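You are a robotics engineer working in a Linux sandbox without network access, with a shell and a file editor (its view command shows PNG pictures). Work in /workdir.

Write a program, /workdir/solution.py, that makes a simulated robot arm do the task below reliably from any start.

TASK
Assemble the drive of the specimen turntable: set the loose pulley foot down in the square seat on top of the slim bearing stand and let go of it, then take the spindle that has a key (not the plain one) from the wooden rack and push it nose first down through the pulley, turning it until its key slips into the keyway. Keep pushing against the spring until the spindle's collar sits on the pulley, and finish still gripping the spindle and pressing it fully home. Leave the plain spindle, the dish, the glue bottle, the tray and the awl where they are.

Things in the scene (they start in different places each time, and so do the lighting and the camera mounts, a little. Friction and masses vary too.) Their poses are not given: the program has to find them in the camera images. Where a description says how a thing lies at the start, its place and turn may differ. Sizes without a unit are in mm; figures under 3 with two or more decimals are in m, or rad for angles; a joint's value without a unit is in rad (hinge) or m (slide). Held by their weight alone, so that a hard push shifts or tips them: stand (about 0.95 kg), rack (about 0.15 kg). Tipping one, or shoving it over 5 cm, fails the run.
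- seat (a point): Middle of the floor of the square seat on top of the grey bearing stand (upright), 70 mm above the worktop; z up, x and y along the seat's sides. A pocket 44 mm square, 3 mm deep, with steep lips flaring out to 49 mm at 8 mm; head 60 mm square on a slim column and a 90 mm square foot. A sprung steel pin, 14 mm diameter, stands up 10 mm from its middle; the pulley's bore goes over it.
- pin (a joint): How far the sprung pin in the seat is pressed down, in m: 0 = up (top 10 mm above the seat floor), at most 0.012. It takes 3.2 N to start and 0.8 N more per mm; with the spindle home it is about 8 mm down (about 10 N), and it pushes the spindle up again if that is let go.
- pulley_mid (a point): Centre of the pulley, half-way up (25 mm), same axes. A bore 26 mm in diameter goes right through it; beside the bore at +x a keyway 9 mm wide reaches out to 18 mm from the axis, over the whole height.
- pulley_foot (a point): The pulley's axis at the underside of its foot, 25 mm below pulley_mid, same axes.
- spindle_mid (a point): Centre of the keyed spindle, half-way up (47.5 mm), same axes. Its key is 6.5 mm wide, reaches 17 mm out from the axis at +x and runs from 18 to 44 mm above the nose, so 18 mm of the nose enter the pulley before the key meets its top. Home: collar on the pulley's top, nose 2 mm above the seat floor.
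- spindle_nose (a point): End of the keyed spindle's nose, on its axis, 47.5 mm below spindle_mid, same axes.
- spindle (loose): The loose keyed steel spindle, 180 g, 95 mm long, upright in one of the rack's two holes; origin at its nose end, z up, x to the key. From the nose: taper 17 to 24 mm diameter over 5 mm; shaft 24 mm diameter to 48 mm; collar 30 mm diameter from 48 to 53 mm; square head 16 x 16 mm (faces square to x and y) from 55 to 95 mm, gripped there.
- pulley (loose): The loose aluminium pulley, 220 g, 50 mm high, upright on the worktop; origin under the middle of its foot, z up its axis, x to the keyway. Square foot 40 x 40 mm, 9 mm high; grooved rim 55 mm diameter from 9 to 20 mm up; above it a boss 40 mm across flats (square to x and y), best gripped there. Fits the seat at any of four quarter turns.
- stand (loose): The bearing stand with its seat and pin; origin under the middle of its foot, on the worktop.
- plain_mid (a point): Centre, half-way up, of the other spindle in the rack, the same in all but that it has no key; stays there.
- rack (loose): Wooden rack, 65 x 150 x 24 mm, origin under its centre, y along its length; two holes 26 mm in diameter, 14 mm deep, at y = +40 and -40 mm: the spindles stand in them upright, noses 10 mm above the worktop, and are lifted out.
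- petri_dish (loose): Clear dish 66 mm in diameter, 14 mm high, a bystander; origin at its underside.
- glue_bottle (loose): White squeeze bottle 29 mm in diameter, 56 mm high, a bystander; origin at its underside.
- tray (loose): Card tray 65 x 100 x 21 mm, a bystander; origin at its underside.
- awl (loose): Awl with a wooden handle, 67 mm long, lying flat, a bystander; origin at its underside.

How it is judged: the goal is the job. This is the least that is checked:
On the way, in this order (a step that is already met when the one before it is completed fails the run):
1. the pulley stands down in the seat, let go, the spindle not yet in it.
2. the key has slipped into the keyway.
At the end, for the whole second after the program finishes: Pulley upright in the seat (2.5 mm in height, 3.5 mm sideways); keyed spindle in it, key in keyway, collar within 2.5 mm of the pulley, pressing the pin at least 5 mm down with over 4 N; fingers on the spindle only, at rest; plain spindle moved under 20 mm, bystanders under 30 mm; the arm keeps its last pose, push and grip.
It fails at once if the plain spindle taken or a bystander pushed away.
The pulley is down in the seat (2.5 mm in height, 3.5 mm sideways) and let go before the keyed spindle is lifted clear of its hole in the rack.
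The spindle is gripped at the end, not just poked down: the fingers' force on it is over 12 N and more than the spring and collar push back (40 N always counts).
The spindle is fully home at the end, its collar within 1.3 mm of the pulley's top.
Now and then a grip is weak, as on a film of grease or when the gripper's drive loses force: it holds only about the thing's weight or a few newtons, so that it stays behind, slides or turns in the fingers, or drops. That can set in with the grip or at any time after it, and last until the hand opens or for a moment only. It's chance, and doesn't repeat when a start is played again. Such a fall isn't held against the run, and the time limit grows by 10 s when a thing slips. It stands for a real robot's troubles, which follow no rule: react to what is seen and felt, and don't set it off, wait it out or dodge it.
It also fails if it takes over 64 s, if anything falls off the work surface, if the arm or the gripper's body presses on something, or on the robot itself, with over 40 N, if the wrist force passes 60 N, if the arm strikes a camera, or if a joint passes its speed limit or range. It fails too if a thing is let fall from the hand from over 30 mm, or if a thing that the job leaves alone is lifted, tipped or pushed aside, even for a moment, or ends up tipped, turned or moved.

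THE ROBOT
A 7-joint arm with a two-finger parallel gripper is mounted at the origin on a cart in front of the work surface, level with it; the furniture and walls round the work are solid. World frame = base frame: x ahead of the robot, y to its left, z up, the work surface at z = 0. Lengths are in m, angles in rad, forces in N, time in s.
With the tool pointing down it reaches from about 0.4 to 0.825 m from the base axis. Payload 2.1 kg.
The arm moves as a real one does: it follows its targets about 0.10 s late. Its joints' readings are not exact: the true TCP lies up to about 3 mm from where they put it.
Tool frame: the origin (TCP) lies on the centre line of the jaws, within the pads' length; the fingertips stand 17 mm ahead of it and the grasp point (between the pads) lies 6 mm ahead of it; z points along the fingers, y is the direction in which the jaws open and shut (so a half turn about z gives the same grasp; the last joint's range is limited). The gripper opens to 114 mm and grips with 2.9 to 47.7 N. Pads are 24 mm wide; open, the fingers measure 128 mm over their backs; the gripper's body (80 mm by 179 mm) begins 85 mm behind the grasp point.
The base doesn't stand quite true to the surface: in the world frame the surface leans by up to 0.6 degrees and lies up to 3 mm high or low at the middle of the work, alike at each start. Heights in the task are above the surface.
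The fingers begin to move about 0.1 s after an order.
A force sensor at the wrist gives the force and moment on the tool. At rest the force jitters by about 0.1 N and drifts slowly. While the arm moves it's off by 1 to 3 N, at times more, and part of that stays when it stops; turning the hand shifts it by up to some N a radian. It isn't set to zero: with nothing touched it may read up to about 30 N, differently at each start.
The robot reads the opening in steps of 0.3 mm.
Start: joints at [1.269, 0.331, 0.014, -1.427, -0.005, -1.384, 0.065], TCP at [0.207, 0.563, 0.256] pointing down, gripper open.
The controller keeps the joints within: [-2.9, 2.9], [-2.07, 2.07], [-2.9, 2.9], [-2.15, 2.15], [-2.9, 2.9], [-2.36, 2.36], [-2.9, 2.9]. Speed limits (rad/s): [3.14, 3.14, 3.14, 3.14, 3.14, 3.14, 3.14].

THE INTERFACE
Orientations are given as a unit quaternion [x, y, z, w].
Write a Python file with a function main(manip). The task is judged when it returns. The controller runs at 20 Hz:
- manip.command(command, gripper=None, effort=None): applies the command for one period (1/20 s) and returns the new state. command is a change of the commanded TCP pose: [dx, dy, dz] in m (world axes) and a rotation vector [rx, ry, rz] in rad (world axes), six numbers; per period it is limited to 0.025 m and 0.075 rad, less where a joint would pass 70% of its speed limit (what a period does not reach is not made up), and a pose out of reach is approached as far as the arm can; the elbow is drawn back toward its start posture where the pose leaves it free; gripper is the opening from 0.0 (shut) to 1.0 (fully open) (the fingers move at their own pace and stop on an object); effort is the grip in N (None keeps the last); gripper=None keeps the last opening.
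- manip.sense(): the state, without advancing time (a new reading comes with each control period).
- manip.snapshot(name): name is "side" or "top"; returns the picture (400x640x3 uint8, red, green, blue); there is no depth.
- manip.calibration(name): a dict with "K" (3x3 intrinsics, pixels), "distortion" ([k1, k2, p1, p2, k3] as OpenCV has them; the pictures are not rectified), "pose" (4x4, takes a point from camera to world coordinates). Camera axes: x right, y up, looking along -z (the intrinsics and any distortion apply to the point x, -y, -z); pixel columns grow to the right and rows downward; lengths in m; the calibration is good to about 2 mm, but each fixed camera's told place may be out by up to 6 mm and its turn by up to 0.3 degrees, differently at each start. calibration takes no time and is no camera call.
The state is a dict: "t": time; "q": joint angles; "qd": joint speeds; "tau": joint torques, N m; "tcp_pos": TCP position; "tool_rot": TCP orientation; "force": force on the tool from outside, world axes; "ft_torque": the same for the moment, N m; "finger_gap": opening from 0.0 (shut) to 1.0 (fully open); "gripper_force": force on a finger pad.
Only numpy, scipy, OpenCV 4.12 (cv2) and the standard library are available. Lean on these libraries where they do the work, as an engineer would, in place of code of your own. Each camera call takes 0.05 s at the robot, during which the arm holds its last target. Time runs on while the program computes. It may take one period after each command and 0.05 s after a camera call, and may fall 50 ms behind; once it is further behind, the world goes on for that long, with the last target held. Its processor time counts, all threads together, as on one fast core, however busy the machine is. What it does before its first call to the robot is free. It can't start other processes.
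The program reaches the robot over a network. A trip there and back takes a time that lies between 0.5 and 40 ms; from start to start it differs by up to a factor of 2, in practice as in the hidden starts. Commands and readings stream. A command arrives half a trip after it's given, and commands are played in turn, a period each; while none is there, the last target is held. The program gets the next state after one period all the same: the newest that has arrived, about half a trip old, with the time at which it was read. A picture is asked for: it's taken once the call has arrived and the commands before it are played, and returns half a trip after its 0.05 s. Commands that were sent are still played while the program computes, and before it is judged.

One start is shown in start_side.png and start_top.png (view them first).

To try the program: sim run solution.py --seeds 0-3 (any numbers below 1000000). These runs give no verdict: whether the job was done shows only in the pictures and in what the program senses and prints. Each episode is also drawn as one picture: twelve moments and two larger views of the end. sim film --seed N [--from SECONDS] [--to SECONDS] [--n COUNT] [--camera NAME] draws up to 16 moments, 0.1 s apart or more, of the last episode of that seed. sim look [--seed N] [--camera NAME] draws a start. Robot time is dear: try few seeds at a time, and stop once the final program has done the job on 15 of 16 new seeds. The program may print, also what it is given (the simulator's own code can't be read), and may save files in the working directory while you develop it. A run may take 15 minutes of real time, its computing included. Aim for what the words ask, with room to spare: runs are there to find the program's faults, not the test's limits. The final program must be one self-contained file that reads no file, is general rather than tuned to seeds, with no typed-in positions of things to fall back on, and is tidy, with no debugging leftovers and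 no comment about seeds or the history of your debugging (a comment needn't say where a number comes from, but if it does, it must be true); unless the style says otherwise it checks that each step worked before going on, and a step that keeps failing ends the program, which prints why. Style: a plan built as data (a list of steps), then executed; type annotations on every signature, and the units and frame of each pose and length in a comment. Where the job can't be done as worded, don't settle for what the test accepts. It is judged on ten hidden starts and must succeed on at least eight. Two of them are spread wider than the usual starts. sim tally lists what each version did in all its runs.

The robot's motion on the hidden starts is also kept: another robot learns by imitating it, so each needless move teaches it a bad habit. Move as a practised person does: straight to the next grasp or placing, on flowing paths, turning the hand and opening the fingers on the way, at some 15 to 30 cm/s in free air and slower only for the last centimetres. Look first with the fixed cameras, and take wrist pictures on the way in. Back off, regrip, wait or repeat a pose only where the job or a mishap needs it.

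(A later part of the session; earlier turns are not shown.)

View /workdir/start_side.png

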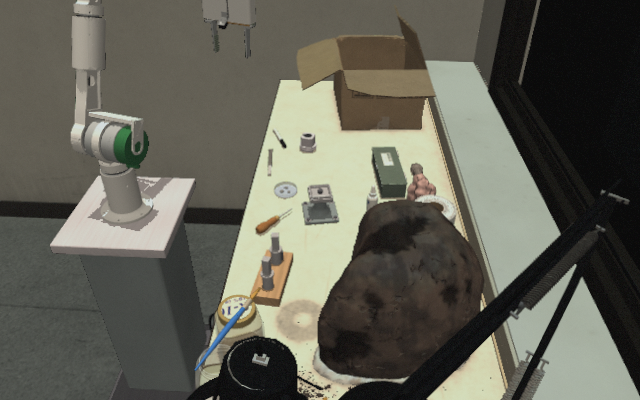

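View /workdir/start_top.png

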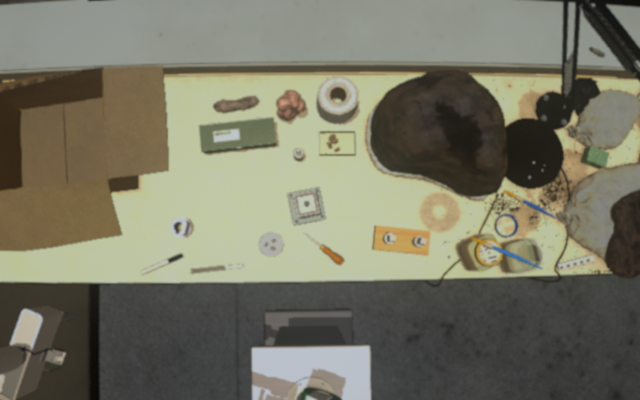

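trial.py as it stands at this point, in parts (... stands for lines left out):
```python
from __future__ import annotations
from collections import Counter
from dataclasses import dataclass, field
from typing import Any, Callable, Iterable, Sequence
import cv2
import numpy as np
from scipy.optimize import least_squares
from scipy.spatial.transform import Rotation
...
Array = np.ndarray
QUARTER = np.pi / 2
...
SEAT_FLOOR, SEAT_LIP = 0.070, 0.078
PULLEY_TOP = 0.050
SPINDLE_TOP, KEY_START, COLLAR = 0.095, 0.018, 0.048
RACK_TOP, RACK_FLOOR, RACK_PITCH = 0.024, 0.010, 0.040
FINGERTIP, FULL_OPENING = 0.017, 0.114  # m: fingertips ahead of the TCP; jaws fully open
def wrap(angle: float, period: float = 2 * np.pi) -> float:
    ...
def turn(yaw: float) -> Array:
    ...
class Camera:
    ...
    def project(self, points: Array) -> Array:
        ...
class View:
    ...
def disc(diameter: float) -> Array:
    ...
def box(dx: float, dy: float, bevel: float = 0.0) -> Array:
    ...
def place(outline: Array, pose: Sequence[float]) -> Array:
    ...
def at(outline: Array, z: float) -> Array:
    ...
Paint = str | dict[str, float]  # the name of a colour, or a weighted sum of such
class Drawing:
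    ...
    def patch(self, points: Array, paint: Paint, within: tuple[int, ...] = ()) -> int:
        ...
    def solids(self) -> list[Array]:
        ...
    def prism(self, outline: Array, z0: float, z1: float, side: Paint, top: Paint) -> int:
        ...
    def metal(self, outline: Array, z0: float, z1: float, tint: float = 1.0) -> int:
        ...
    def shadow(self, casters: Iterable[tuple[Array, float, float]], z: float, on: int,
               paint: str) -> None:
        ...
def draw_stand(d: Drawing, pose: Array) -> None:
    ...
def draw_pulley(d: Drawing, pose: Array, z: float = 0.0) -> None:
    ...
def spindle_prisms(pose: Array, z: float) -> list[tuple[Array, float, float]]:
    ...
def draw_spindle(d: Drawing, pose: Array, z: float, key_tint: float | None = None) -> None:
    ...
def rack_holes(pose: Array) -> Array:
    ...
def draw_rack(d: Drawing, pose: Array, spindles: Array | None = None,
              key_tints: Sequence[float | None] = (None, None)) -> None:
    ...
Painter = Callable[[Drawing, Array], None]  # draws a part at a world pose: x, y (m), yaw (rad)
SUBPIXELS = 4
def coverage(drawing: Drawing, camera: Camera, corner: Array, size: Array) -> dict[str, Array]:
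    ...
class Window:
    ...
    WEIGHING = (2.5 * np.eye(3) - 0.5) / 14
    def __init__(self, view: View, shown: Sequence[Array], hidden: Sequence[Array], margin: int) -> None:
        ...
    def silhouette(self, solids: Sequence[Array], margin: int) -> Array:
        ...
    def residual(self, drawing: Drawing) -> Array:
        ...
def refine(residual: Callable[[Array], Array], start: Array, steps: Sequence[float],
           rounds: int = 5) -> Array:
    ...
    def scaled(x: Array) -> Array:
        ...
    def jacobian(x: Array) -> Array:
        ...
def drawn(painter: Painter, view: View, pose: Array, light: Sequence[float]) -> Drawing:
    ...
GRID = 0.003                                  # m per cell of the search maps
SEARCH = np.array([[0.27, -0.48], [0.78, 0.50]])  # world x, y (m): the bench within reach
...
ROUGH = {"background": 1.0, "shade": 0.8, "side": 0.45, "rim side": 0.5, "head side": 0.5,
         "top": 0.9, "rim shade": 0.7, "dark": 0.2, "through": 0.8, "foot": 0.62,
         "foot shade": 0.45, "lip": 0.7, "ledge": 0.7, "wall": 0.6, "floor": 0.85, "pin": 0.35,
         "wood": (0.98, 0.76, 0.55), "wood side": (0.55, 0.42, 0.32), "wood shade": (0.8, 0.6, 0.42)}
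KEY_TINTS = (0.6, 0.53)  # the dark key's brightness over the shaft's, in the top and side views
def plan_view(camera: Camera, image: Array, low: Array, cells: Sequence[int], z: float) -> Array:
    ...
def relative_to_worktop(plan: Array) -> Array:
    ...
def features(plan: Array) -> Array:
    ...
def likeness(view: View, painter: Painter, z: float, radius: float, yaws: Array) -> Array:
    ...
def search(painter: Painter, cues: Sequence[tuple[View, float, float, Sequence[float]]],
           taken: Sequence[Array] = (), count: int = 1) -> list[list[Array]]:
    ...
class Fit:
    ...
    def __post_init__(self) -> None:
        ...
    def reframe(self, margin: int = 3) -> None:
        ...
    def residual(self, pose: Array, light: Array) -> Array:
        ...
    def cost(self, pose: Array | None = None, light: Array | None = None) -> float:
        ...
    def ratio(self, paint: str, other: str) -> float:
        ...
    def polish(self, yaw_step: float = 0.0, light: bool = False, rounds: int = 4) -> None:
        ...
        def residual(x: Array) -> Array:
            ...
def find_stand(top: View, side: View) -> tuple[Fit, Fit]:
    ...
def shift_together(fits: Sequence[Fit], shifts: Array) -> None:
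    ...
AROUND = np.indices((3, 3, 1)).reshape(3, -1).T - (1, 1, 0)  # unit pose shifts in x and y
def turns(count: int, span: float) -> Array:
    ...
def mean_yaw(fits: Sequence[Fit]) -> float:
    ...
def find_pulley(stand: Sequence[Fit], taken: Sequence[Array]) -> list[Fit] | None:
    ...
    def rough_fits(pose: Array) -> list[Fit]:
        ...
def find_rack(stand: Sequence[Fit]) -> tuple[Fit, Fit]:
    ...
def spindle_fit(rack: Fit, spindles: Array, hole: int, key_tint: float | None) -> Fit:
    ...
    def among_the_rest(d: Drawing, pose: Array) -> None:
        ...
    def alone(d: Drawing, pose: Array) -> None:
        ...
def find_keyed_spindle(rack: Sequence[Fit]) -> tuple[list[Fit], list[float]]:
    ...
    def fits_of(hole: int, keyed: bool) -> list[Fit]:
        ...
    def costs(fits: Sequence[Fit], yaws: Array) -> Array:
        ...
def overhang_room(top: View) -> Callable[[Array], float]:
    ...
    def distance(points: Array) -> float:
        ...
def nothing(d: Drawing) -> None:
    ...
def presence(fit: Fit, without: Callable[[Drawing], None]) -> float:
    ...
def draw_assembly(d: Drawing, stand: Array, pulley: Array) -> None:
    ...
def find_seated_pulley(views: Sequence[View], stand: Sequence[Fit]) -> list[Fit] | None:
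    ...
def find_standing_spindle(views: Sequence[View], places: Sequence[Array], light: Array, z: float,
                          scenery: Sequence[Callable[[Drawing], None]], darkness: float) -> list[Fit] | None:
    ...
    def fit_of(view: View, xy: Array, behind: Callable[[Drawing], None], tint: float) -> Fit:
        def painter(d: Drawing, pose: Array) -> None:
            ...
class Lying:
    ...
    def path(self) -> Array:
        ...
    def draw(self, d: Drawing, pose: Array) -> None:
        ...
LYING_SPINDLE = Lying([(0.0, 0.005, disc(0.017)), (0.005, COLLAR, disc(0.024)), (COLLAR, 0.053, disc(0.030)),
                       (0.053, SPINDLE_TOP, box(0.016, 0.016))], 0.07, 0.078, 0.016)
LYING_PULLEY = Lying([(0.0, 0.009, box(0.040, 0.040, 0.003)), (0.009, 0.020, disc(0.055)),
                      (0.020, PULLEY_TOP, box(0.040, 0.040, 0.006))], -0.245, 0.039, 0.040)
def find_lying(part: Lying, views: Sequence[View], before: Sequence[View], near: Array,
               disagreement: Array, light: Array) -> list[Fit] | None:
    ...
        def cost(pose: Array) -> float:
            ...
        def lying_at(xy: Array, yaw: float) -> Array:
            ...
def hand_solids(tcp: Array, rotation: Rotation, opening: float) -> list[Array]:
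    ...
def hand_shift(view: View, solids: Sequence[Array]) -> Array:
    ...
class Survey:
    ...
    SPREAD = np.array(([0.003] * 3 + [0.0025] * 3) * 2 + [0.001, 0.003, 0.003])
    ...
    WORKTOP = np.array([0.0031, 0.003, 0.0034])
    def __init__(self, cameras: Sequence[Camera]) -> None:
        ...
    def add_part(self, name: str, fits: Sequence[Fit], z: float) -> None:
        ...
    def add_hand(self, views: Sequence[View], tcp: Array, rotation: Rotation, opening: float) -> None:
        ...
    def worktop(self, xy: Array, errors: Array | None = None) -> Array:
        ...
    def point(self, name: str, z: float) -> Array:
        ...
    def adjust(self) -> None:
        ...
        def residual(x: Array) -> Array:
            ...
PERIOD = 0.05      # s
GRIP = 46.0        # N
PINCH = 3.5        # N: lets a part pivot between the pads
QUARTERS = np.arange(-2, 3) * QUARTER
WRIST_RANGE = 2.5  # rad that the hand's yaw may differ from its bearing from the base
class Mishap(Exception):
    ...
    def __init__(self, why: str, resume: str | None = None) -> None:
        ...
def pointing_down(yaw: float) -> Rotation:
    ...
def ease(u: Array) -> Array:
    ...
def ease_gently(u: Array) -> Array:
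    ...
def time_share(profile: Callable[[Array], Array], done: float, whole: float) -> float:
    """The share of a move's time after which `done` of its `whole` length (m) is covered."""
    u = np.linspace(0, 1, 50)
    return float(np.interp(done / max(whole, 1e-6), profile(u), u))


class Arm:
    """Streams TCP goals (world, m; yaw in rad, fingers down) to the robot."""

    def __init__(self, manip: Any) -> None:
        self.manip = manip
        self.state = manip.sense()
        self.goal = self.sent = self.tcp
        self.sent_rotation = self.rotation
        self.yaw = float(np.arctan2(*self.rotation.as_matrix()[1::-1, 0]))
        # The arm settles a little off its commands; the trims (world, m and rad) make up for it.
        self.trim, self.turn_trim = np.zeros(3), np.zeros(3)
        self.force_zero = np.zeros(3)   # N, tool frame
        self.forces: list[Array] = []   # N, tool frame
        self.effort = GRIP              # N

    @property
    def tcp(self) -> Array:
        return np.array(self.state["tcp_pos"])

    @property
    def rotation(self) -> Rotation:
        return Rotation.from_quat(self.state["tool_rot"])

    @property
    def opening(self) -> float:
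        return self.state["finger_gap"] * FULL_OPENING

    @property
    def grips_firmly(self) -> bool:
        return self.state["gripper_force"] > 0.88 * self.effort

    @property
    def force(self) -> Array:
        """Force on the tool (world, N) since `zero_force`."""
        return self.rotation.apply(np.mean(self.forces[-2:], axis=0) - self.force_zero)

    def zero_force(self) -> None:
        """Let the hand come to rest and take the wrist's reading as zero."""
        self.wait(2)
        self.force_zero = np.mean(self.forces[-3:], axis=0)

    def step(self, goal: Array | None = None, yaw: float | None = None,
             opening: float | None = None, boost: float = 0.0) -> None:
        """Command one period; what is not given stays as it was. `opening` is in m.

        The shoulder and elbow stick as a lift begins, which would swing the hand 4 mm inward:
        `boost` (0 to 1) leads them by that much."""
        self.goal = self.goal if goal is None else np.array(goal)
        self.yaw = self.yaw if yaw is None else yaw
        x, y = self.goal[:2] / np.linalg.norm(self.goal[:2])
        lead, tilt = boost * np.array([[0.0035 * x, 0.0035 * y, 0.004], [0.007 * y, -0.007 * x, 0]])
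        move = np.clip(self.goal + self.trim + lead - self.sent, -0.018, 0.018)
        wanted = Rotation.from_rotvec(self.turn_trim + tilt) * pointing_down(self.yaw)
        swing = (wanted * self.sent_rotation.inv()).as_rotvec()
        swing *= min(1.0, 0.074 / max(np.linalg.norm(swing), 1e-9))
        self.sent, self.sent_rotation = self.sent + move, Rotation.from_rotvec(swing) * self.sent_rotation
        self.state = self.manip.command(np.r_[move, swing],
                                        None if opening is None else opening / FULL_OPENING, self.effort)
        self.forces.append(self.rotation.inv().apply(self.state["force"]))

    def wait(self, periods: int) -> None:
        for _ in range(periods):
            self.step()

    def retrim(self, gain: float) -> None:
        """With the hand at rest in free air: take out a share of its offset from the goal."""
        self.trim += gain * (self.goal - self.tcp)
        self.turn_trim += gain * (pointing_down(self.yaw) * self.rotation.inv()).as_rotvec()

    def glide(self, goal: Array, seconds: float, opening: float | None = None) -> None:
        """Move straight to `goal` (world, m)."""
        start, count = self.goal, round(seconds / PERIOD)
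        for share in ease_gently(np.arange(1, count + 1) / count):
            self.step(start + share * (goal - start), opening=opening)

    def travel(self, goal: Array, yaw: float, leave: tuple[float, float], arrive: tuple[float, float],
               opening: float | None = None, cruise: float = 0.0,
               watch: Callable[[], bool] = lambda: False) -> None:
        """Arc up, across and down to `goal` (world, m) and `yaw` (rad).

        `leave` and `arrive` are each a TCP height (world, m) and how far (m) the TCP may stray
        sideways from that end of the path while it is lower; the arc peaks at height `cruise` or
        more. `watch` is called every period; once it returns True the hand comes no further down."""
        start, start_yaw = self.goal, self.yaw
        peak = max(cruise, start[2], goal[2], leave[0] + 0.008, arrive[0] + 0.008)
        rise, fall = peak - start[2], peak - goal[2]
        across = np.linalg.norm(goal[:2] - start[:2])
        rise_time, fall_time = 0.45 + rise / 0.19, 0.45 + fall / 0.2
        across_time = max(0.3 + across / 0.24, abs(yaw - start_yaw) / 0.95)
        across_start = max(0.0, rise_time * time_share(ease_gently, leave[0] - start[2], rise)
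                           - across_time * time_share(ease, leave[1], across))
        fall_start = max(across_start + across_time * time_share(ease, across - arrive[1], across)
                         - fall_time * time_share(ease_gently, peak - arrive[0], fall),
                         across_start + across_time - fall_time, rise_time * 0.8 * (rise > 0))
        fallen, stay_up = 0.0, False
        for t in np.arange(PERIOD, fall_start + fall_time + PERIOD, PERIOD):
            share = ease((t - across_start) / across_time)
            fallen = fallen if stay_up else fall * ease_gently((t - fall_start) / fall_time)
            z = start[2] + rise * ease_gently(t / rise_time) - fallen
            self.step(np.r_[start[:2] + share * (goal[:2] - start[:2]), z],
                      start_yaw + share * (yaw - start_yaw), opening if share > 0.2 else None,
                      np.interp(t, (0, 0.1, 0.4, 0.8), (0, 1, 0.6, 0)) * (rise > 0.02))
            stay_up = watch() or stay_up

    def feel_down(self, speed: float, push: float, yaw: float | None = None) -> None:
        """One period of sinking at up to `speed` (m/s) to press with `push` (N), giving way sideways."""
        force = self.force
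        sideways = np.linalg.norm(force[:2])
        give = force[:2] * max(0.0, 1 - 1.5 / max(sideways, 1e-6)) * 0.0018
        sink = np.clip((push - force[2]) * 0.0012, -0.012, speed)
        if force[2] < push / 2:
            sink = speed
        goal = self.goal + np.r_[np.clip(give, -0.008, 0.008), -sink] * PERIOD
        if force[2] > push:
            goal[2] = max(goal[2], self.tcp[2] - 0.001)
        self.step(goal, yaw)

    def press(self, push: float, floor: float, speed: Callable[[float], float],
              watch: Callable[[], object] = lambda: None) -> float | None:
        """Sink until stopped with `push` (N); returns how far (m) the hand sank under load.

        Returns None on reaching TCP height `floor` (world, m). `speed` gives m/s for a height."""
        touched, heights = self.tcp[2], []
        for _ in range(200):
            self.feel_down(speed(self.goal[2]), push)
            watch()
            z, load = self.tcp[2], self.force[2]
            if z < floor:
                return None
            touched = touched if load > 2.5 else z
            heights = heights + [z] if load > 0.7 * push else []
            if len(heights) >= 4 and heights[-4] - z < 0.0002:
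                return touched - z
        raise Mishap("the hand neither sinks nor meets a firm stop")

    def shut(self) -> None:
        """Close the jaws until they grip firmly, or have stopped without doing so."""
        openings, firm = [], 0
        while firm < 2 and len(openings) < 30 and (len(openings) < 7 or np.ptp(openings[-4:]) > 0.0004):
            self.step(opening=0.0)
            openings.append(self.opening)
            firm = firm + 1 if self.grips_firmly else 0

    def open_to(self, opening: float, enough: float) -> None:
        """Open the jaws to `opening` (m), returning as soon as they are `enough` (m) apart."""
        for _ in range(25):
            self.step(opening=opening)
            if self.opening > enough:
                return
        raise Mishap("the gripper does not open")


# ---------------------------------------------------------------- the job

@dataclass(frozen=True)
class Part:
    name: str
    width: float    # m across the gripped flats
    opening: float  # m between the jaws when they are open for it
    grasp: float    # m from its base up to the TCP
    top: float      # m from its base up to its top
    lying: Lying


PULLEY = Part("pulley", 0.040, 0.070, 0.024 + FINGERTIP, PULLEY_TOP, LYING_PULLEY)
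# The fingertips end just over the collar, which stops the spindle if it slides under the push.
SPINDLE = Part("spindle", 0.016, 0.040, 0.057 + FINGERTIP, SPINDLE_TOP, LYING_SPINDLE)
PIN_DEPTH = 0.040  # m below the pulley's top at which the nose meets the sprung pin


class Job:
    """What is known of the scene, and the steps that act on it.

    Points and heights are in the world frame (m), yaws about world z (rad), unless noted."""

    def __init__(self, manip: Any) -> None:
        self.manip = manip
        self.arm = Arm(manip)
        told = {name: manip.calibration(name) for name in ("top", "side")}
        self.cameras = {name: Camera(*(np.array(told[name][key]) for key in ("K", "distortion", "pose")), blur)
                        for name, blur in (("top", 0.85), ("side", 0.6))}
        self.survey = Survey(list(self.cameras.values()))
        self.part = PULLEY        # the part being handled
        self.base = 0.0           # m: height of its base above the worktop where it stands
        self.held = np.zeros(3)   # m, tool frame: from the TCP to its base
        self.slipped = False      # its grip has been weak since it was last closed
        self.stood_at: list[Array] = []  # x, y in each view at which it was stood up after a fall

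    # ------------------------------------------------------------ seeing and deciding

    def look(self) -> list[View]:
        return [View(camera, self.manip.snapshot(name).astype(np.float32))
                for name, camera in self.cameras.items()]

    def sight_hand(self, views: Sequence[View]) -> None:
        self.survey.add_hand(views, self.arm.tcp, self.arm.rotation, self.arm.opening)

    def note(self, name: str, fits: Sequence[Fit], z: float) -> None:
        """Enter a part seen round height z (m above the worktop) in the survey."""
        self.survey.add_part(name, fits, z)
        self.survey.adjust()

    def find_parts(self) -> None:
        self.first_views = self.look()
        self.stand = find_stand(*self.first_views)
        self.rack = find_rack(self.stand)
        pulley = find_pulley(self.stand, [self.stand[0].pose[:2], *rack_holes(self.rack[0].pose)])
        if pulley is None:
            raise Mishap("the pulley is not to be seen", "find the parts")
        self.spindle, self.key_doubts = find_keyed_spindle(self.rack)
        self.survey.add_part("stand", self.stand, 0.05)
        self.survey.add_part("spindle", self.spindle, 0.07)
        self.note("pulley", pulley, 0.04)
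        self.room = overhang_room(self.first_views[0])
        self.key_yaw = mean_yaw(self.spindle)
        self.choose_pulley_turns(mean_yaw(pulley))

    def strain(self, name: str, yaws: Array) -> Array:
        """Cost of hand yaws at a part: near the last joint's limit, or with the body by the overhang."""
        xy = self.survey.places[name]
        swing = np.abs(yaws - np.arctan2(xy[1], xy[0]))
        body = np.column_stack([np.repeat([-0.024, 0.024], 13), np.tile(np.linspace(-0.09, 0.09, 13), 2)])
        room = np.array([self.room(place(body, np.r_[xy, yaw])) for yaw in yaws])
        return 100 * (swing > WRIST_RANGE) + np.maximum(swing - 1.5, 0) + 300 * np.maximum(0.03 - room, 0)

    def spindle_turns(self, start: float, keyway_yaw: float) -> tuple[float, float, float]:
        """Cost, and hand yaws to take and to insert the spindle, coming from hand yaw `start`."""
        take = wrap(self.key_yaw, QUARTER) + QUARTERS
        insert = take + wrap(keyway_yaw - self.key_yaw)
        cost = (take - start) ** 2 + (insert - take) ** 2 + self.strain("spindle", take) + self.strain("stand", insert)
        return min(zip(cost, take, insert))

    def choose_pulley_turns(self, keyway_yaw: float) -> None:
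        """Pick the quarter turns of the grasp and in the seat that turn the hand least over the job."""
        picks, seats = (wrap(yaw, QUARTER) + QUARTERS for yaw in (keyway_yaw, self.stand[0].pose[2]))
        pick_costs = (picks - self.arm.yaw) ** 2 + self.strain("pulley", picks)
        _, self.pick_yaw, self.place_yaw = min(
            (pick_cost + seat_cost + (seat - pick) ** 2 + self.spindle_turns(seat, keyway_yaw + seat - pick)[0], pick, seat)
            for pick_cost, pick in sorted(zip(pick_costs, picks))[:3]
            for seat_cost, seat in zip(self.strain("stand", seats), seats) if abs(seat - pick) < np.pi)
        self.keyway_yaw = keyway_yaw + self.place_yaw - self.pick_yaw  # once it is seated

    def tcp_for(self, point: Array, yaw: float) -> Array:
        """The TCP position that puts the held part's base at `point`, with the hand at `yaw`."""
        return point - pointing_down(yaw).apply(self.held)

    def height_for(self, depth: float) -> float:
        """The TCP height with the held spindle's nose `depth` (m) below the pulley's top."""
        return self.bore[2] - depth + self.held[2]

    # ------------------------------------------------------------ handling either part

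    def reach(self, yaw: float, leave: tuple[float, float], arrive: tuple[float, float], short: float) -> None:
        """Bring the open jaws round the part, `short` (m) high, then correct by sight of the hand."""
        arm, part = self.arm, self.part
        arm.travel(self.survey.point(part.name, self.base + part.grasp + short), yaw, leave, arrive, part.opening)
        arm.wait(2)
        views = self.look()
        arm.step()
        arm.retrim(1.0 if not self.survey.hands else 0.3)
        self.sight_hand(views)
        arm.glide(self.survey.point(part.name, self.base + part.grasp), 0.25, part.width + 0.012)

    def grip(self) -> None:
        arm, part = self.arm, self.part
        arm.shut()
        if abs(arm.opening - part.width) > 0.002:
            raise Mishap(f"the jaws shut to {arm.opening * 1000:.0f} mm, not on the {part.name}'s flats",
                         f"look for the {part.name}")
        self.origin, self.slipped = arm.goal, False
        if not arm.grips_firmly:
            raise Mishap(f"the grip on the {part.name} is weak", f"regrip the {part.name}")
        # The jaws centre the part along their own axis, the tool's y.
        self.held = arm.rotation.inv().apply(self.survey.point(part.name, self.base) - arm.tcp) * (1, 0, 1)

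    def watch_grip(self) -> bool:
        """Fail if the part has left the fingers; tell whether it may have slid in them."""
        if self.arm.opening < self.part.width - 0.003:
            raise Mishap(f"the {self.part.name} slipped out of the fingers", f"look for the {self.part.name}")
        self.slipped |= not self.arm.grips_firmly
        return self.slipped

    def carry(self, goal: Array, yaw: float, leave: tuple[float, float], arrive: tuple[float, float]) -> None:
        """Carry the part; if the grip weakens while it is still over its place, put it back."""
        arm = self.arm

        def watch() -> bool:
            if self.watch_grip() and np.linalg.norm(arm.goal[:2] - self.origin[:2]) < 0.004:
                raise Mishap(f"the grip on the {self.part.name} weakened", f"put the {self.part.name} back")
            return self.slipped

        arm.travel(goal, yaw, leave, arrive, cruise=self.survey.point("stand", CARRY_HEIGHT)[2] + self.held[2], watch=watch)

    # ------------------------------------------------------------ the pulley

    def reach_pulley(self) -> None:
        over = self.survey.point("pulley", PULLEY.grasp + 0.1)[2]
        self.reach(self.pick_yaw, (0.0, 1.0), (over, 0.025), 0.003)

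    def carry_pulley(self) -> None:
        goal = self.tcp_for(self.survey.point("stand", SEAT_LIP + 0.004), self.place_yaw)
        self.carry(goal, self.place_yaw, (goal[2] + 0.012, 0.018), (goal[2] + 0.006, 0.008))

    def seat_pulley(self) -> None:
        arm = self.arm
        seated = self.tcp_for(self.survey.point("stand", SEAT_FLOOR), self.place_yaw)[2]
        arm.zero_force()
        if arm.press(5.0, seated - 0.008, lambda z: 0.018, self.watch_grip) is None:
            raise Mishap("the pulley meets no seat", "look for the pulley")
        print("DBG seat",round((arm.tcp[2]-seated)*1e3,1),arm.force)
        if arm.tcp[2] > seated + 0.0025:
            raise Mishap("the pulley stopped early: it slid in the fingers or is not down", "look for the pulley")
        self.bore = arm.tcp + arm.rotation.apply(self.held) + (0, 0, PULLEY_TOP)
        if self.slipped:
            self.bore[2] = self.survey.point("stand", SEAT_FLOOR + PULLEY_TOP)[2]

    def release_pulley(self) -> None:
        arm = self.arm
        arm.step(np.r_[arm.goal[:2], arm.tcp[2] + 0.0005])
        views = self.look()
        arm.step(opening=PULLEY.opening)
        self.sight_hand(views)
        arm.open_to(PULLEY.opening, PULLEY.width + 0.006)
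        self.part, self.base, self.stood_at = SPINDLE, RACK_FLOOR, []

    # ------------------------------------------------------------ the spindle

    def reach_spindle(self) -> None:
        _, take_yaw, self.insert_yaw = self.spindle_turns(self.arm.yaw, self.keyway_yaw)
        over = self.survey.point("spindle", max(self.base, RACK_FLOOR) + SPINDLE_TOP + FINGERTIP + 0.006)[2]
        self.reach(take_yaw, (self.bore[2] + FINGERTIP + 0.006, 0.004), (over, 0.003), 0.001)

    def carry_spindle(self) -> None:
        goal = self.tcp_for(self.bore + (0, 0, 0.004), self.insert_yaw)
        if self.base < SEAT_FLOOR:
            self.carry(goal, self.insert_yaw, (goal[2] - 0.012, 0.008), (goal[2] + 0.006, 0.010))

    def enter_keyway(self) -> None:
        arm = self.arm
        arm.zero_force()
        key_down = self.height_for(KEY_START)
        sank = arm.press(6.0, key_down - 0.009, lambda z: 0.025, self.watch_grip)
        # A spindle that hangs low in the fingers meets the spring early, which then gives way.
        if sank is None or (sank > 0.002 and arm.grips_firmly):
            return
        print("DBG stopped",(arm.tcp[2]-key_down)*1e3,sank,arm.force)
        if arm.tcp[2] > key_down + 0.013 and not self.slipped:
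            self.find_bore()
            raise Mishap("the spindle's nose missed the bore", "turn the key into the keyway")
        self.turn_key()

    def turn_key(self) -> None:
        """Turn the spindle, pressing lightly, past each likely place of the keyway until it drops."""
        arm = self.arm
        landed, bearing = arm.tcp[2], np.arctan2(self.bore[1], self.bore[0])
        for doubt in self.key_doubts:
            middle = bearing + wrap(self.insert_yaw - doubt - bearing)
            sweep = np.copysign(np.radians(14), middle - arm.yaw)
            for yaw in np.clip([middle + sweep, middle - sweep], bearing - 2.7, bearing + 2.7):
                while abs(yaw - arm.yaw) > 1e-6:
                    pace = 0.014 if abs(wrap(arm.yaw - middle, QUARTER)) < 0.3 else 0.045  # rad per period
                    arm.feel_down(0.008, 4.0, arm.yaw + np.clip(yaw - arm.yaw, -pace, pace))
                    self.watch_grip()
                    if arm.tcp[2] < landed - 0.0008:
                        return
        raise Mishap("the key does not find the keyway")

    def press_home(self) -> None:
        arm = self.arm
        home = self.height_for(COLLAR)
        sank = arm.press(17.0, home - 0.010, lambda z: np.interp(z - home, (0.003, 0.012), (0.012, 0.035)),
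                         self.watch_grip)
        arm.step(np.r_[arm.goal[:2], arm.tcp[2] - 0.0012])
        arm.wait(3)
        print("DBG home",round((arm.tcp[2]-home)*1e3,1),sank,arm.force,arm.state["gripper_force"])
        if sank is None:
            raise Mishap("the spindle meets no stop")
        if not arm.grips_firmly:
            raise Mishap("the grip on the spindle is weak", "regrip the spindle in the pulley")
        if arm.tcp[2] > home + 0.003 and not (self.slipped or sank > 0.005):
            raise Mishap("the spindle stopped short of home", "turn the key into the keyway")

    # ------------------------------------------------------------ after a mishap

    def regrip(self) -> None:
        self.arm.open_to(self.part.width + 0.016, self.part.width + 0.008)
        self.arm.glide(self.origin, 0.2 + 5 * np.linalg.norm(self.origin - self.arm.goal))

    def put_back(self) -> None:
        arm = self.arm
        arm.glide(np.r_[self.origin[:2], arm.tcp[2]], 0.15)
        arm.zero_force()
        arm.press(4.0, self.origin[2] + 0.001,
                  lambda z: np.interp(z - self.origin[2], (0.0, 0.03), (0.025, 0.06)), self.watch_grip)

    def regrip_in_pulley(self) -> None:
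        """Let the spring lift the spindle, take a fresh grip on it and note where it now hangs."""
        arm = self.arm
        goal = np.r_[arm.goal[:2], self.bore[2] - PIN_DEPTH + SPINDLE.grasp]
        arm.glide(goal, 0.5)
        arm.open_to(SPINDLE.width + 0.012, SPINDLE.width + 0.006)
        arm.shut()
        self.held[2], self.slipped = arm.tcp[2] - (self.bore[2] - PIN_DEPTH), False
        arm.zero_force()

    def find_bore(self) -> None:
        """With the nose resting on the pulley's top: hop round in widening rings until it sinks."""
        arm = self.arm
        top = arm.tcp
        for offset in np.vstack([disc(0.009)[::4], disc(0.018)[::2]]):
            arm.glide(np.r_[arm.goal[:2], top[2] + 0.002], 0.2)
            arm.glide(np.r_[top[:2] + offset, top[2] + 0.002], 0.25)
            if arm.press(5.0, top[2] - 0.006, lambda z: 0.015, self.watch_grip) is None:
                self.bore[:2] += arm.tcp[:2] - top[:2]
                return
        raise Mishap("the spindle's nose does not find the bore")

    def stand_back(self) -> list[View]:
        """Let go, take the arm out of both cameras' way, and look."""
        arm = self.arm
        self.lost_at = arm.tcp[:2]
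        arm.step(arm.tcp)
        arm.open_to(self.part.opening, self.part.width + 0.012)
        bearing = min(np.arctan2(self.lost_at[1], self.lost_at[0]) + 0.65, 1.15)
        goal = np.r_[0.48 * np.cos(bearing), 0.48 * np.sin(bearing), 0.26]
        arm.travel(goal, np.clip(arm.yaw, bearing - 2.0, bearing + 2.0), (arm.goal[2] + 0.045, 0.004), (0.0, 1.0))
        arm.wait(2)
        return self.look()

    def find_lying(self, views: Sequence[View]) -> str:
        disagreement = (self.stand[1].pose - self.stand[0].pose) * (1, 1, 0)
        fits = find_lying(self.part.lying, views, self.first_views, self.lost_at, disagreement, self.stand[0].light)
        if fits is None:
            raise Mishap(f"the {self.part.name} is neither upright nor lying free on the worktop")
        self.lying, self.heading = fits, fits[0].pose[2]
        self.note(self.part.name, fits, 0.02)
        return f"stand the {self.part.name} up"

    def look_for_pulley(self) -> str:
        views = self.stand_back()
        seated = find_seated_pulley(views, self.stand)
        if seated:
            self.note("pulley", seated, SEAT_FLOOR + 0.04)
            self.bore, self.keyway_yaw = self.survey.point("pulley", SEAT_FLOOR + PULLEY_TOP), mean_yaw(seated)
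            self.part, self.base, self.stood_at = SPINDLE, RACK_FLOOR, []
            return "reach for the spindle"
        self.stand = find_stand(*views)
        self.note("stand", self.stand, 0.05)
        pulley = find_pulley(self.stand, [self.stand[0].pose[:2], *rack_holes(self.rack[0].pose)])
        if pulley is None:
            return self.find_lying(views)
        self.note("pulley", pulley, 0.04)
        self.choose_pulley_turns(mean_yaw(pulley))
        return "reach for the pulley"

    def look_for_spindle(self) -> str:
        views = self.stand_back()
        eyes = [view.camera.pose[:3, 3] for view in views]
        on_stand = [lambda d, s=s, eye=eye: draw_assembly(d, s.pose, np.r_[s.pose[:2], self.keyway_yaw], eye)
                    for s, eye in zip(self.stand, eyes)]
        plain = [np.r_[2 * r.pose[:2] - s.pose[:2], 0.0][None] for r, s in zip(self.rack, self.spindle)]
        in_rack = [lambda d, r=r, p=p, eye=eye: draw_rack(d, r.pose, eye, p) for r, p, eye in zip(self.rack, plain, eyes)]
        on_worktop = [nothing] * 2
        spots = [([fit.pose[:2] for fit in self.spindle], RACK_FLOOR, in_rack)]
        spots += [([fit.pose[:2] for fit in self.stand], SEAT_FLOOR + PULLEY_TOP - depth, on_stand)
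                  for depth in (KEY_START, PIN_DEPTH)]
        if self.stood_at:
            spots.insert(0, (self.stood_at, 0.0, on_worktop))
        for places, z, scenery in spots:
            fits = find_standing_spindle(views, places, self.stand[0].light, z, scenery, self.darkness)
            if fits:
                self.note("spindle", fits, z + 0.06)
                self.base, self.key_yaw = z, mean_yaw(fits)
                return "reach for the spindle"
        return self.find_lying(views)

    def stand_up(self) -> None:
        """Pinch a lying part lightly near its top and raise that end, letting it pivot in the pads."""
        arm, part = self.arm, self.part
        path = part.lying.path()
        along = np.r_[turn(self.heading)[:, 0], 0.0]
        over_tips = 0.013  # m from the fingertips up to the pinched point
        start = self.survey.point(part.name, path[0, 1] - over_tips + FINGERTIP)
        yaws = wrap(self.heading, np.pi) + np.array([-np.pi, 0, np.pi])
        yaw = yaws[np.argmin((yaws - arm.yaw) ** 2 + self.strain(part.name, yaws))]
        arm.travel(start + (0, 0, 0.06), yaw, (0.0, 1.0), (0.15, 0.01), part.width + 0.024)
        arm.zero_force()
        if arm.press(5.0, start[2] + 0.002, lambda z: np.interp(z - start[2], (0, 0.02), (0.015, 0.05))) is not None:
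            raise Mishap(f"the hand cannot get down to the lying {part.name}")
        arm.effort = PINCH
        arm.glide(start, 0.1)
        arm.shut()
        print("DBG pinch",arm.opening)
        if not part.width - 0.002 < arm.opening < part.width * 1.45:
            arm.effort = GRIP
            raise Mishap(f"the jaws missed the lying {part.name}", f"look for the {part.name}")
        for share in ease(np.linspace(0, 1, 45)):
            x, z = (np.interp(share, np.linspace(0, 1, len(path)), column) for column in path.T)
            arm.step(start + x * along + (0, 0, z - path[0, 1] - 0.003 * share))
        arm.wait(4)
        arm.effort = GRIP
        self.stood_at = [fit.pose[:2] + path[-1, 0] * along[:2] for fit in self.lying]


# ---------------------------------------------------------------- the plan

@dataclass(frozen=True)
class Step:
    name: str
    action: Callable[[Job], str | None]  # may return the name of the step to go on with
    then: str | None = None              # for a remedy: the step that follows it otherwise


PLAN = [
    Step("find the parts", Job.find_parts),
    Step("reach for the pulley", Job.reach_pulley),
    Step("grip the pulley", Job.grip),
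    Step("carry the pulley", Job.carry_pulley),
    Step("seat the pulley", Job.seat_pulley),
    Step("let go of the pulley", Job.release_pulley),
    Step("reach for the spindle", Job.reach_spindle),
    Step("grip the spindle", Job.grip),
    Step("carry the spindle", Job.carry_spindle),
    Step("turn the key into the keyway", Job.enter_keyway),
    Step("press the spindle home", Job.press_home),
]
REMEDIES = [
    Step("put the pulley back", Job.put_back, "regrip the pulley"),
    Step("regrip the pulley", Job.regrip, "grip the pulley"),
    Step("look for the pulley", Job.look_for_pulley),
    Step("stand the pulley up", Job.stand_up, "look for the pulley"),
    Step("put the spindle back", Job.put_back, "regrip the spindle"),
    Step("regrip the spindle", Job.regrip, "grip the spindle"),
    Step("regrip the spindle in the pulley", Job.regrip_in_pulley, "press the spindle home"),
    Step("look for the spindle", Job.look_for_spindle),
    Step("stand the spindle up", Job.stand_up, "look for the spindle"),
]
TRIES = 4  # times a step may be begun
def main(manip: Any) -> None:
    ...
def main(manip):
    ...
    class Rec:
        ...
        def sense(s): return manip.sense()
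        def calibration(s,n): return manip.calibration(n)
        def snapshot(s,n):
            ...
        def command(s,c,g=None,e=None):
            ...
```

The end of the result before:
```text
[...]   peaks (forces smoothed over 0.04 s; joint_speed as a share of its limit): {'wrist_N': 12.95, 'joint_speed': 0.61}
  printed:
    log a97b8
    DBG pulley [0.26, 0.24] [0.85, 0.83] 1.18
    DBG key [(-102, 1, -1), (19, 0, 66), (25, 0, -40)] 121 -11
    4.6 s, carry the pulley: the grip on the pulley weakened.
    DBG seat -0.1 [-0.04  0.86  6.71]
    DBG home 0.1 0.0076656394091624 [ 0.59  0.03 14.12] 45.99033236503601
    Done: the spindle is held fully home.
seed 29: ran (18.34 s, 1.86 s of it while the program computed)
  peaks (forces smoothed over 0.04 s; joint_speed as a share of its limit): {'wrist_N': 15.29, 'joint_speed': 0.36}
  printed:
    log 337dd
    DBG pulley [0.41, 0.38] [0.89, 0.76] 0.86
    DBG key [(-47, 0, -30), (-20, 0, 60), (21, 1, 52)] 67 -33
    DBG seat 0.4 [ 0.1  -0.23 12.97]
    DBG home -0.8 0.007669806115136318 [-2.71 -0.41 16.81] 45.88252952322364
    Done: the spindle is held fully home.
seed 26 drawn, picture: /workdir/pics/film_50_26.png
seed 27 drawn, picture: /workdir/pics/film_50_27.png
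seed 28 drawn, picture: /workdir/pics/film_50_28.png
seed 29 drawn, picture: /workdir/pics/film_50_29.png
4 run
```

```bash
cd /workdir && cat lg.py ends.py; python lg.py 337dd 6.5 9.5 1
```

View /workdir/pics/film_50_28.png

```text
import sys,pickle,numpy as np
from scipy.spatial.transform import Rotation as R
np.set_printoptions(precision=1,suppress=True,linewidth=200)
d=pickle.load(open(f'logs/r_{sys.argv[1]}.pkl','rb'));a,b=map(float,sys.argv[2:4]);n=int(sys.argv[4]) if len(sys.argv)>4 else 1
L=d['L'];f0=R.from_quat(L[0]['tool_rot']).inv().apply(L[0]['force']);c=np.zeros(3)
for i,s in enumerate(L):
    c=c+s['c'][:3];r=R.from_quat(s['tool_rot']);M=r.as_matrix()
    if a<=s['t']<=b and i%n==0: print(f"{s['t']:.2f}",s['tcp_pos']*1e3,(s['tcp_pos']-c-L[0]['tcp_pos'])*1e3,round(np.degrees(np.arctan2(M[1,0],M[0,0])),1),np.degrees(M[:2,2]),s['force']-r.apply(f0),f"{s['finger_gap']*114:.1f} {s['gripper_force']:.0f}")
import sys
from dev import *
from vis import *
A=[]
for n in sys.argv[1:]:
    d=pickle.load(open(f'logs/r_{n}.pkl','rb'));P=d['P'];tcp=P[-1][1]['tcp_pos']
    V=[View(Camera(**d['cal'][c],blur=b),p[2].astype(np.float32)) for c,b,p in zip(('top','side'),(.85,.6),P[:2])]
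    S=find_stand(*V);K=find_rack(S);mv=[]
    for f,p in zip(K,P[-2:]):
        pt=lambda dr,pose,eye: dr.prism(place(box(.065,.15),pose),0,RACK_TOP,'wood side','wood')
        g=[]
        for im in(f.view.image,p[2].astype(np.float32)):
            e=Fit(View(f.view.camera,im),pt,f.pose.copy(),f.light);e.polish(.02,rounds=8);e.polish(.01);g.append(e.pose)
        mv.append(((g[1]-g[0])*[1e3,1e3,57.3]).round(1))
    print(n,'rack moved',*mv)
    im=crop(P[-1][2],proj(d['cal']['side'],tcp-[0,0,.04])[0],30,45,6).copy();cv2.putText(im,n,(5,20),0,.7,(255,0,0),2);A.append(im)
cv2.imwrite('pics/s.png',grid(A,min(5,len(A))))
6.53 [475.2 107.5 142.8] [ 4.1 11.6 -0.2] 39.8 [ 0.1 -0.1] [-2.2 -4.  -0.7] 40.2 46
6.58 [474.5 101.6 145.8] [ 4.1 12.1  1.9] 36.1 [ 0.  -0.1] [-2.  -4.3 -0.9] 40.2 46
6.62 [474.   95.4 147.8] [ 4.3 12.4  3.9] 32.2 [ 0.  -0.2] [-4.2 -6.  -2.6] 40.2 46
6.67 [474.   89.1 149.4] [ 5.  12.5  5.5] 28.3 [ 0.1 -0.2] [-5.  -4.7 -2. ] 40.2 46
6.72 [474.5  83.  150.3] [ 6.2 12.8  6.9] 24.3 [ 0.2 -0.2] [-4.9 -4.7 -2.4] 40.2 46
6.78 [474.2  76.6 150.4] [ 6.6 12.6  8.4] 20.2 [ 0.3 -0.2] [-7.6 -7.4 -1.6] 40.2 46
6.83 [473.2  70.2 149.6] [ 6.2 12.1 10.1] 16.2 [ 0.2 -0.3] [-6.5 -6.1 -2.1] 40.2 46
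6.88 [472.6  64.1 148.2] [ 6.2 11.6 12. ] 12.3 [ 0.2 -0.3] [-7.  -6.7 -1.9] 40.2 46
6.92 [472.1  58.2 146.4] [ 6.4 10.8 14.1] 8.5 [ 0.3 -0.3] [-5.4 -5.1  1.4] 40.2 46
6.97 [471.8  52.7 143.5] [ 6.5  9.8 15.1] 4.9 [ 0.3 -0.3] [-7.4 -7.8 -0.9] 40.2 46
7.03 [471.4  47.4 139.9] [ 6.5  8.4 15. ] 1.8 [ 0.4 -0.3] [-7.9 -8.2 -0.3] 40.2 46
7.08 [470.9  42.5 136.3] [ 6.4  6.5 14. ] -1.0 [ 0.3 -0.3] [-9.2 -8.6 -0.3] 40.2 46
7.12 [470.4  38.  133.1] [ 6.1  4.2 12.5] -3.3 [ 0.3 -0.3] [-10.1  -8.7  -2.3] 40.2 46
7.17 [469.9  35.3 130.7] [ 5.8  2.8 10.7] -5.1 [ 0.3 -0.3] [-9.4 -9.1 -2.5] 40.2 46
7.22 [469.7  33.4 129.3] [5.6 1.1 9.3] -6.4 [ 0.3 -0.3] [-11.3  -8.7  -1.8] 40.2 46
7.28 [469.5  31.9 128.5] [ 5.4 -0.4  8.6] -7.0 [ 0.3 -0.3] [-10.5  -8.7  -1.6] 40.2 46
7.33 [469.1  30.8 127.9] [ 5.  -1.4  8. ] -7.4 [ 0.2 -0.3] [-10.5  -9.   -1. ] 40.2 46
7.38 [468.6  30.8 127.2] [ 4.5 -1.4  8.2] -7.4 [ 0.1 -0.3] [-10.2  -8.4  -1.2] 40.2 46
7.42 [468.3  31.  126.4] [ 4.2 -1.2  8.2] -7.4 [ 0.1 -0.4] [-10.4  -8.6  -1.4] 40.2 46
7.47 [468.   31.2 125.2] [ 3.9 -1.   7.9] -7.3 [ 0.  -0.4] [-10.3  -8.9  -1.3] 40.2 46
7.53 [467.6  31.4 123.9] [ 3.5 -0.9  7.5] -7.3 [-0.  -0.4] [-10.6  -9.2  -0.4] 40.2 46
7.58 [467.4  31.5 122.6] [ 3.3 -0.7  7.2] -7.2 [-0.1 -0.4] [-9.9 -8.8 -1.2] 40.2 46
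7.62 [467.2  31.7 121.4] [ 3.1 -0.6  6.9] -7.2 [-0.1 -0.4] [-11.   -9.6  -1.3] 40.2 46
7.67 [467.   31.7 120.3] [ 2.9 -0.5  6.7] -7.1 [-0.1 -0.4] [-11.   -9.8  -1. ] 40.2 46
7.72 [466.9  31.8 119.3] [ 2.8 -0.4  6.6] -7.1 [-0.2 -0.4] [-11.7  -9.9  -1.6] 40.2 46
7.78 [467.2  31.8 118.4] [ 3.1 -0.4  6.5] -7.1 [-0.1 -0.4] [-10.8 -10.1  -0.9] 40.2 46
7.83 [467.4  31.8 117.6] [ 3.4 -0.5  6.6] -7.1 [-0.1 -0.5] [-10.1  -9.5  -0.9] 40.2 46
7.88 [467.8  31.7 116.8] [ 3.7 -0.5  6.8] -7.1 [-0.  -0.5] [-9.5 -8.9 -0.7] 40.2 46
7.92 [468.   31.6 116.2] [ 3.9 -0.6  7. ] -7.1 [-0.  -0.5] [-10.   -9.2  -0.2] 40.2 46
7.97 [468.1  31.4 115.1] [ 4.1 -0.8  6.9] -7.1 [ 0.  -0.5] [-9.1 -9.8 -1.3] 40.2 46
8.03 [468.1  31.5 114.1] [ 4.1 -0.8  6.8] -7.1 [ 0.  -0.5] [-8.  -9.5 -0.8] 40.2 46
8.07 [468.2  31.5 113.5] [ 4.  -0.7  7. ] -7.1 [ 0.  -0.5] [-8.9 -9.2  2.9] 40.2 46
8.12 [468.2  31.4 113.4] [ 4.  -0.7  7.8] -7.1 [-0.  -0.5] [-10.   -9.4   7.9] 40.2 46
8.18 [468.3  31.4 113.3] [ 4.  -0.8  6. ] -7.1 [-0.  -0.4] [-10.7  -9.2  11.3] 40.2 46
8.22 [468.3  31.4 113.3] [ 4.  -0.8  5.6] -7.1 [-0.1 -0.4] [-10.6  -8.9  12.4] 40.2 46
8.28 [468.3  31.4 113.3] [ 4.  -0.8  5.1] -7.1 [-0.1 -0.5] [-10.8  -9.1  10.8] 40.2 46
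8.32 [468.3  31.4 113.4] [ 4.  -0.7  4.6] -7.1 [-0.1 -0.5] [-10.7  -9.2   8.6] 40.2 46
8.47 [468.3  31.5 113.4] [ 4.  -0.7  4.6] -7.1 [-0.1 -0.5] [-10.   -9.1   6.2] 40.2 46
8.53 [468.3  31.5 113.4] [ 4.1 -0.7  4.6] -7.1 [-0.1 -0.5] [-10.1  -9.2   5.7] 40.2 46
8.57 [467.1  31.5 112.6] [ 2.8 -0.7  3.8] -6.9 [-0.3 -0.5] [-10.7  -7.2   0.3] 43.1 0
8.62 [464.8  31.6 111.8] [ 0.5 -0.5  3. ] -6.8 [-0.7 -0.5] [-10.6  -8.8  -0.9] 48.5 0
8.68 [463.6  31.8 111.6] [-2.4 -0.5  0.7] -6.9 [-0.8 -0.5] [-11.   -8.7   0.1] 54.8 0
8.72 [464.3  31.9 112.2] [-3.4 -0.5 -1.6] -6.9 [-0.7 -0.5] [-10.2  -9.3   0.5] 61.5 0
8.78 [466.2  32.1 113.5] [-1.3 -0.3 -2.2] -6.9 [-0.3 -0.5] [-10.5  -9.6  -0.1] 66.9 0
8.82 [467.7  32.1 116. ] [ 0.4 -0.3 -2.9] -6.9 [-0.1 -0.5] [-10.7  -9.3   1.2] 68.9 0
8.88 [467.8  32.  119. ] [ 0.7 -0.4 -4.3] -6.9 [-0.1 -0.5] [-10.5  -9.7   0.3] 69.5 0
8.93 [467.9  31.9 123. ] [ 1.1 -0.4 -5.4] -7.0 [-0.1 -0.5] [-10.3  -9.1  -0.5] 69.8 0
8.97 [468.1  31.9 127.9] [ 1.5 -0.4 -6. ] -7.0 [-0.1 -0.5] [ -9.4 -10.3  -0.1] 70.1 0
9.03 [468.3  31.9 133.4] [ 2.3  0.5 -5.7] -7.0 [-0.  -0.5] [-10.6 -10.3   0.4] 70.1 0
9.07 [468.4  31.7 139.1] [ 3.7  3.2 -4.7] -7.0 [ 0.  -0.4] [-12.   -9.7  -0.1] 70.1 0
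9.12 [467.8  31.1 144.4] [ 5.1  7.3 -2.9] -7.1 [ 0.  -0.4] [-11.1  -7.3   0. ] 70.1 0
9.18 [466.7  27.8 148.8] [ 6.5 10.2 -0.7] -7.5 [ 0.  -0.4] [-10.5  -8.    0. ] 70.1 0
9.22 [464.9  23.5 152.2] [ 7.7 13.6  1.7] -8.0 [ 0.  -0.4] [-10.3  -6.9  -0.5] 70.1 0
9.28 [463.6  17.2 155.3] [10.  16.2  4.8] -8.7 [ 0.1 -0.4] [-10.   -8.7   1.7] 70.1 0
9.32 [461.7   8.9 156.7] [11.9 17.8  6.5] -9.6 [ 0.3 -0.4] [-10.3  -8.    0.2] 70.1 0
9.38 [457.6  -0.8 156.7] [12.1 19.   6.7] -10.7 [ 0.1 -0.4] [-11.1  -8.   -1.1] 70.1 0
9.43 [452.9 -11.6 156.1] [11.8 19.8  6.5] -12.0 [-0.  -0.5] [-12.7  -9.    0.9] 67.2 0
9.47 [448.1 -23.  155.5] [11.4 20.4  5.9] -13.3 [-0.1 -0.5] [-13.   -9.4   0.6] 61.7 0
```

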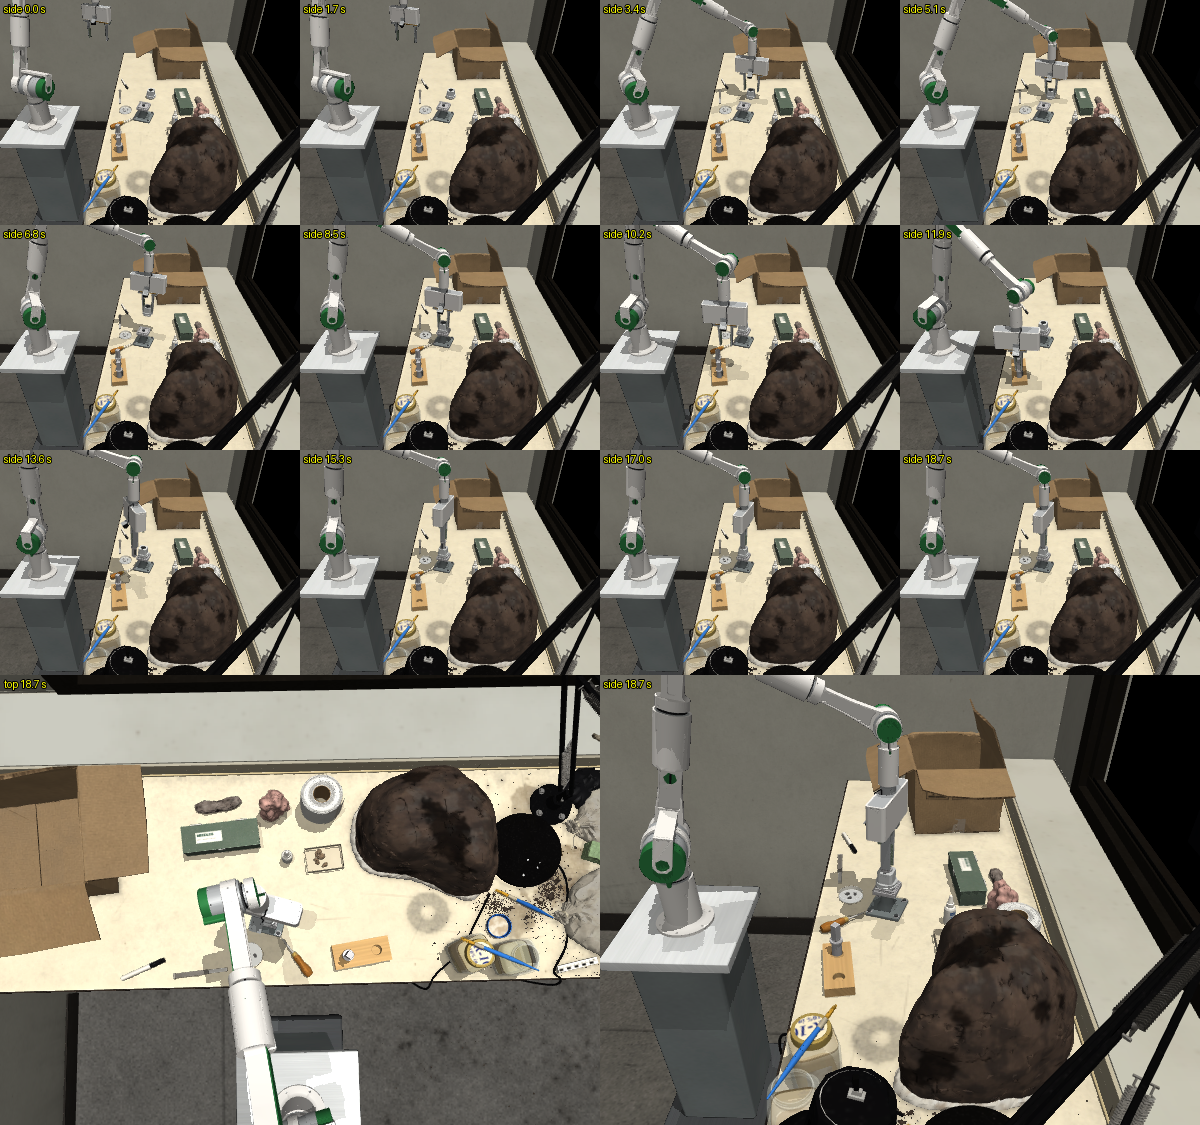

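```bash
cd /workdir && sed -i 's/lambda dr,pose,eye:/lambda dr,pose:/' ends.py && cat > inj.py <<'E'

_m2=main
def main(manip):
    import hashlib
    global DROP
    name=hashlib.md5(manip.calibration('top')['pose'].tobytes()).hexdigest()[:5]
    def patch(stepname,f):
        i=[s.name for s in PLAN].index(stepname);a=PLAN[i].action;done=[]
        def g(j):
            if not done: done.append(1);f(j);print('INJ',stepname,j.arm.state['t'])
            return a(j)
        PLAN[i]=Step(stepname,g)
    if name=='e94d5':
        DROP=(16,5,1)
        def f(j): j.keyway_yaw+=0.25
        patch('reach for the spindle',f)
    if name=='337dd':
        def f(j): j.key_yaw+=j.key_doubts[1];j.key_doubts=[0,-j.key_doubts[1]]+[wrap(d-j.key_doubts[1]) for d in j.key_doubts[2:]];print(j.key_doubts)
        patch('reach for the spindle',f)
    if name=='1b27b':
        def f(j): j.bore[1]+=0.007
        patch('carry the spindle',f)
    if name=='a97b8':
        def f(j):
            j.arm.glide(j.arm.goal-(0,0,.012),.5);j.arm.open_to(.020,.018);j.arm.wait(4);j.arm.step(j.arm.goal,opening=0.)
        patch('turn the key into the keyway',f)
    _m2(manip)
E
cat trial.py inj.py > trial2.py; sim run trial2.py --seeds 26-29 2>&1 | tail -80
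```

```text
seed 26: ran (21.99 s, 1.02 s of it while the program computed)
  peaks (forces smoothed over 0.04 s; joint_speed as a share of its limit): {'wrist_N': 20.56, 'joint_speed': 0.2}
  printed:
    log e94d5
    DBG pulley [0.28, 0.22] [0.87, 0.85] 1.22
    DBG key [(-65, 0, -23), (38, 1, -58), (50, 1, 122)] 103 -18
    DBG seat 0.1 [-0.16  0.51  6.62]
    INJ reach for the spindle 7.3833
    INJECT 5 [ 0.51 -0.07  0.09]
    10.3 s, carry the spindle: the grip on the spindle weakened.
    20.6 s, put the spindle back: the hand neither sinks nor meets a firm stop.
    Giving up: there is no remedy for that.
seed 27: ran (22.95 s, 1.52 s of it while the program computed)
  peaks (forces smoothed over 0.04 s; joint_speed as a share of its limit): {'wrist_N': 13.51, 'joint_speed': 0.32}
  printed:
    log 1b27b
    DBG pulley [0.23, 0.27] [0.89, 0.9] 1.28
    DBG key [(-90, 1, -24), (43, 0, 79), (46, 1, 66)] 133 -15
    DBG seat 0.3 [-0.81  0.44  5.36]
    INJ carry the spindle 12.45
    DBG stopped 16.82567581071681 0.00023028874966801727 [-0.39  0.18 10.08]
    19.1 s, turn the key into the keyway: the spindle's nose missed the bore.
    DBG home -1.0 0.007653907248711539 [ 0.9  -0.09 14.51] 45.839279810898006
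    Done: the spindle is held fully home.
seed 28: ran (38.09 s, 1.11 s of it while the program computed)
  peaks (forces smoothed over 0.04 s; joint_speed as a share of its limit): {'wrist_N': 22.71, 'joint_speed': 0.61}
  printed:
    log a97b8
    DBG pulley [0.26, 0.24] [0.85, 0.83] 1.18
    DBG key [(-102, 1, -1), (19, 0, 66), (25, 0, -40)] 121 -11
    DBG seat -0.0 [-0.28  0.57  7.38]
    INJ turn the key into the keyway 14.2333
    DBG home 34.6 0.0026662761581827676 [-0.12 -0.18 13.89] 46.02676893446187
    15.6 s, press the spindle home: the spindle stopped short of home.
    DBG stopped 4.478902619716924 6.266162602358571e-05 [-1.52  0.04  5.53]
    36.7 s, turn the key into the keyway: the key does not find the keyway.
    Giving up: there is no remedy for that.
seed 29: ran (25.62 s, 1.34 s of it while the program computed)
  peaks (forces smoothed over 0.04 s; joint_speed as a share of its limit): {'wrist_N': 15.98, 'joint_speed': 0.36}
  printed:
    log 337dd
    DBG pulley [0.41, 0.38] [0.89, 0.76] 0.86
    DBG key [(-47, 0, -30), (-20, 0, 60), (21, 1, 52)] 67 -33
    DBG seat 0.4 [-0.41 -0.91 12.91]
    [0, -1.5707963267948966, -3.141592653589793, 1.5707963267948966]
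    INJ reach for the spindle 8.1083
    DBG stopped -1.0334727709054303 0.0002180641720887777 [-2.15  0.23 10.8 ]
    DBG home -0.1 0.00848812629473164 [-5.56  7.62 11.48] 45.93841588815849
    Done: the spindle is held fully home.
seed 26 drawn, picture: /workdir/pics/film_54_26.png
seed 27 drawn, picture: /workdir/pics/film_54_27.png
seed 28 drawn, picture: /workdir/pics/film_54_28.png
seed 29 drawn, picture: /workdir/pics/film_54_29.png
4 run
```

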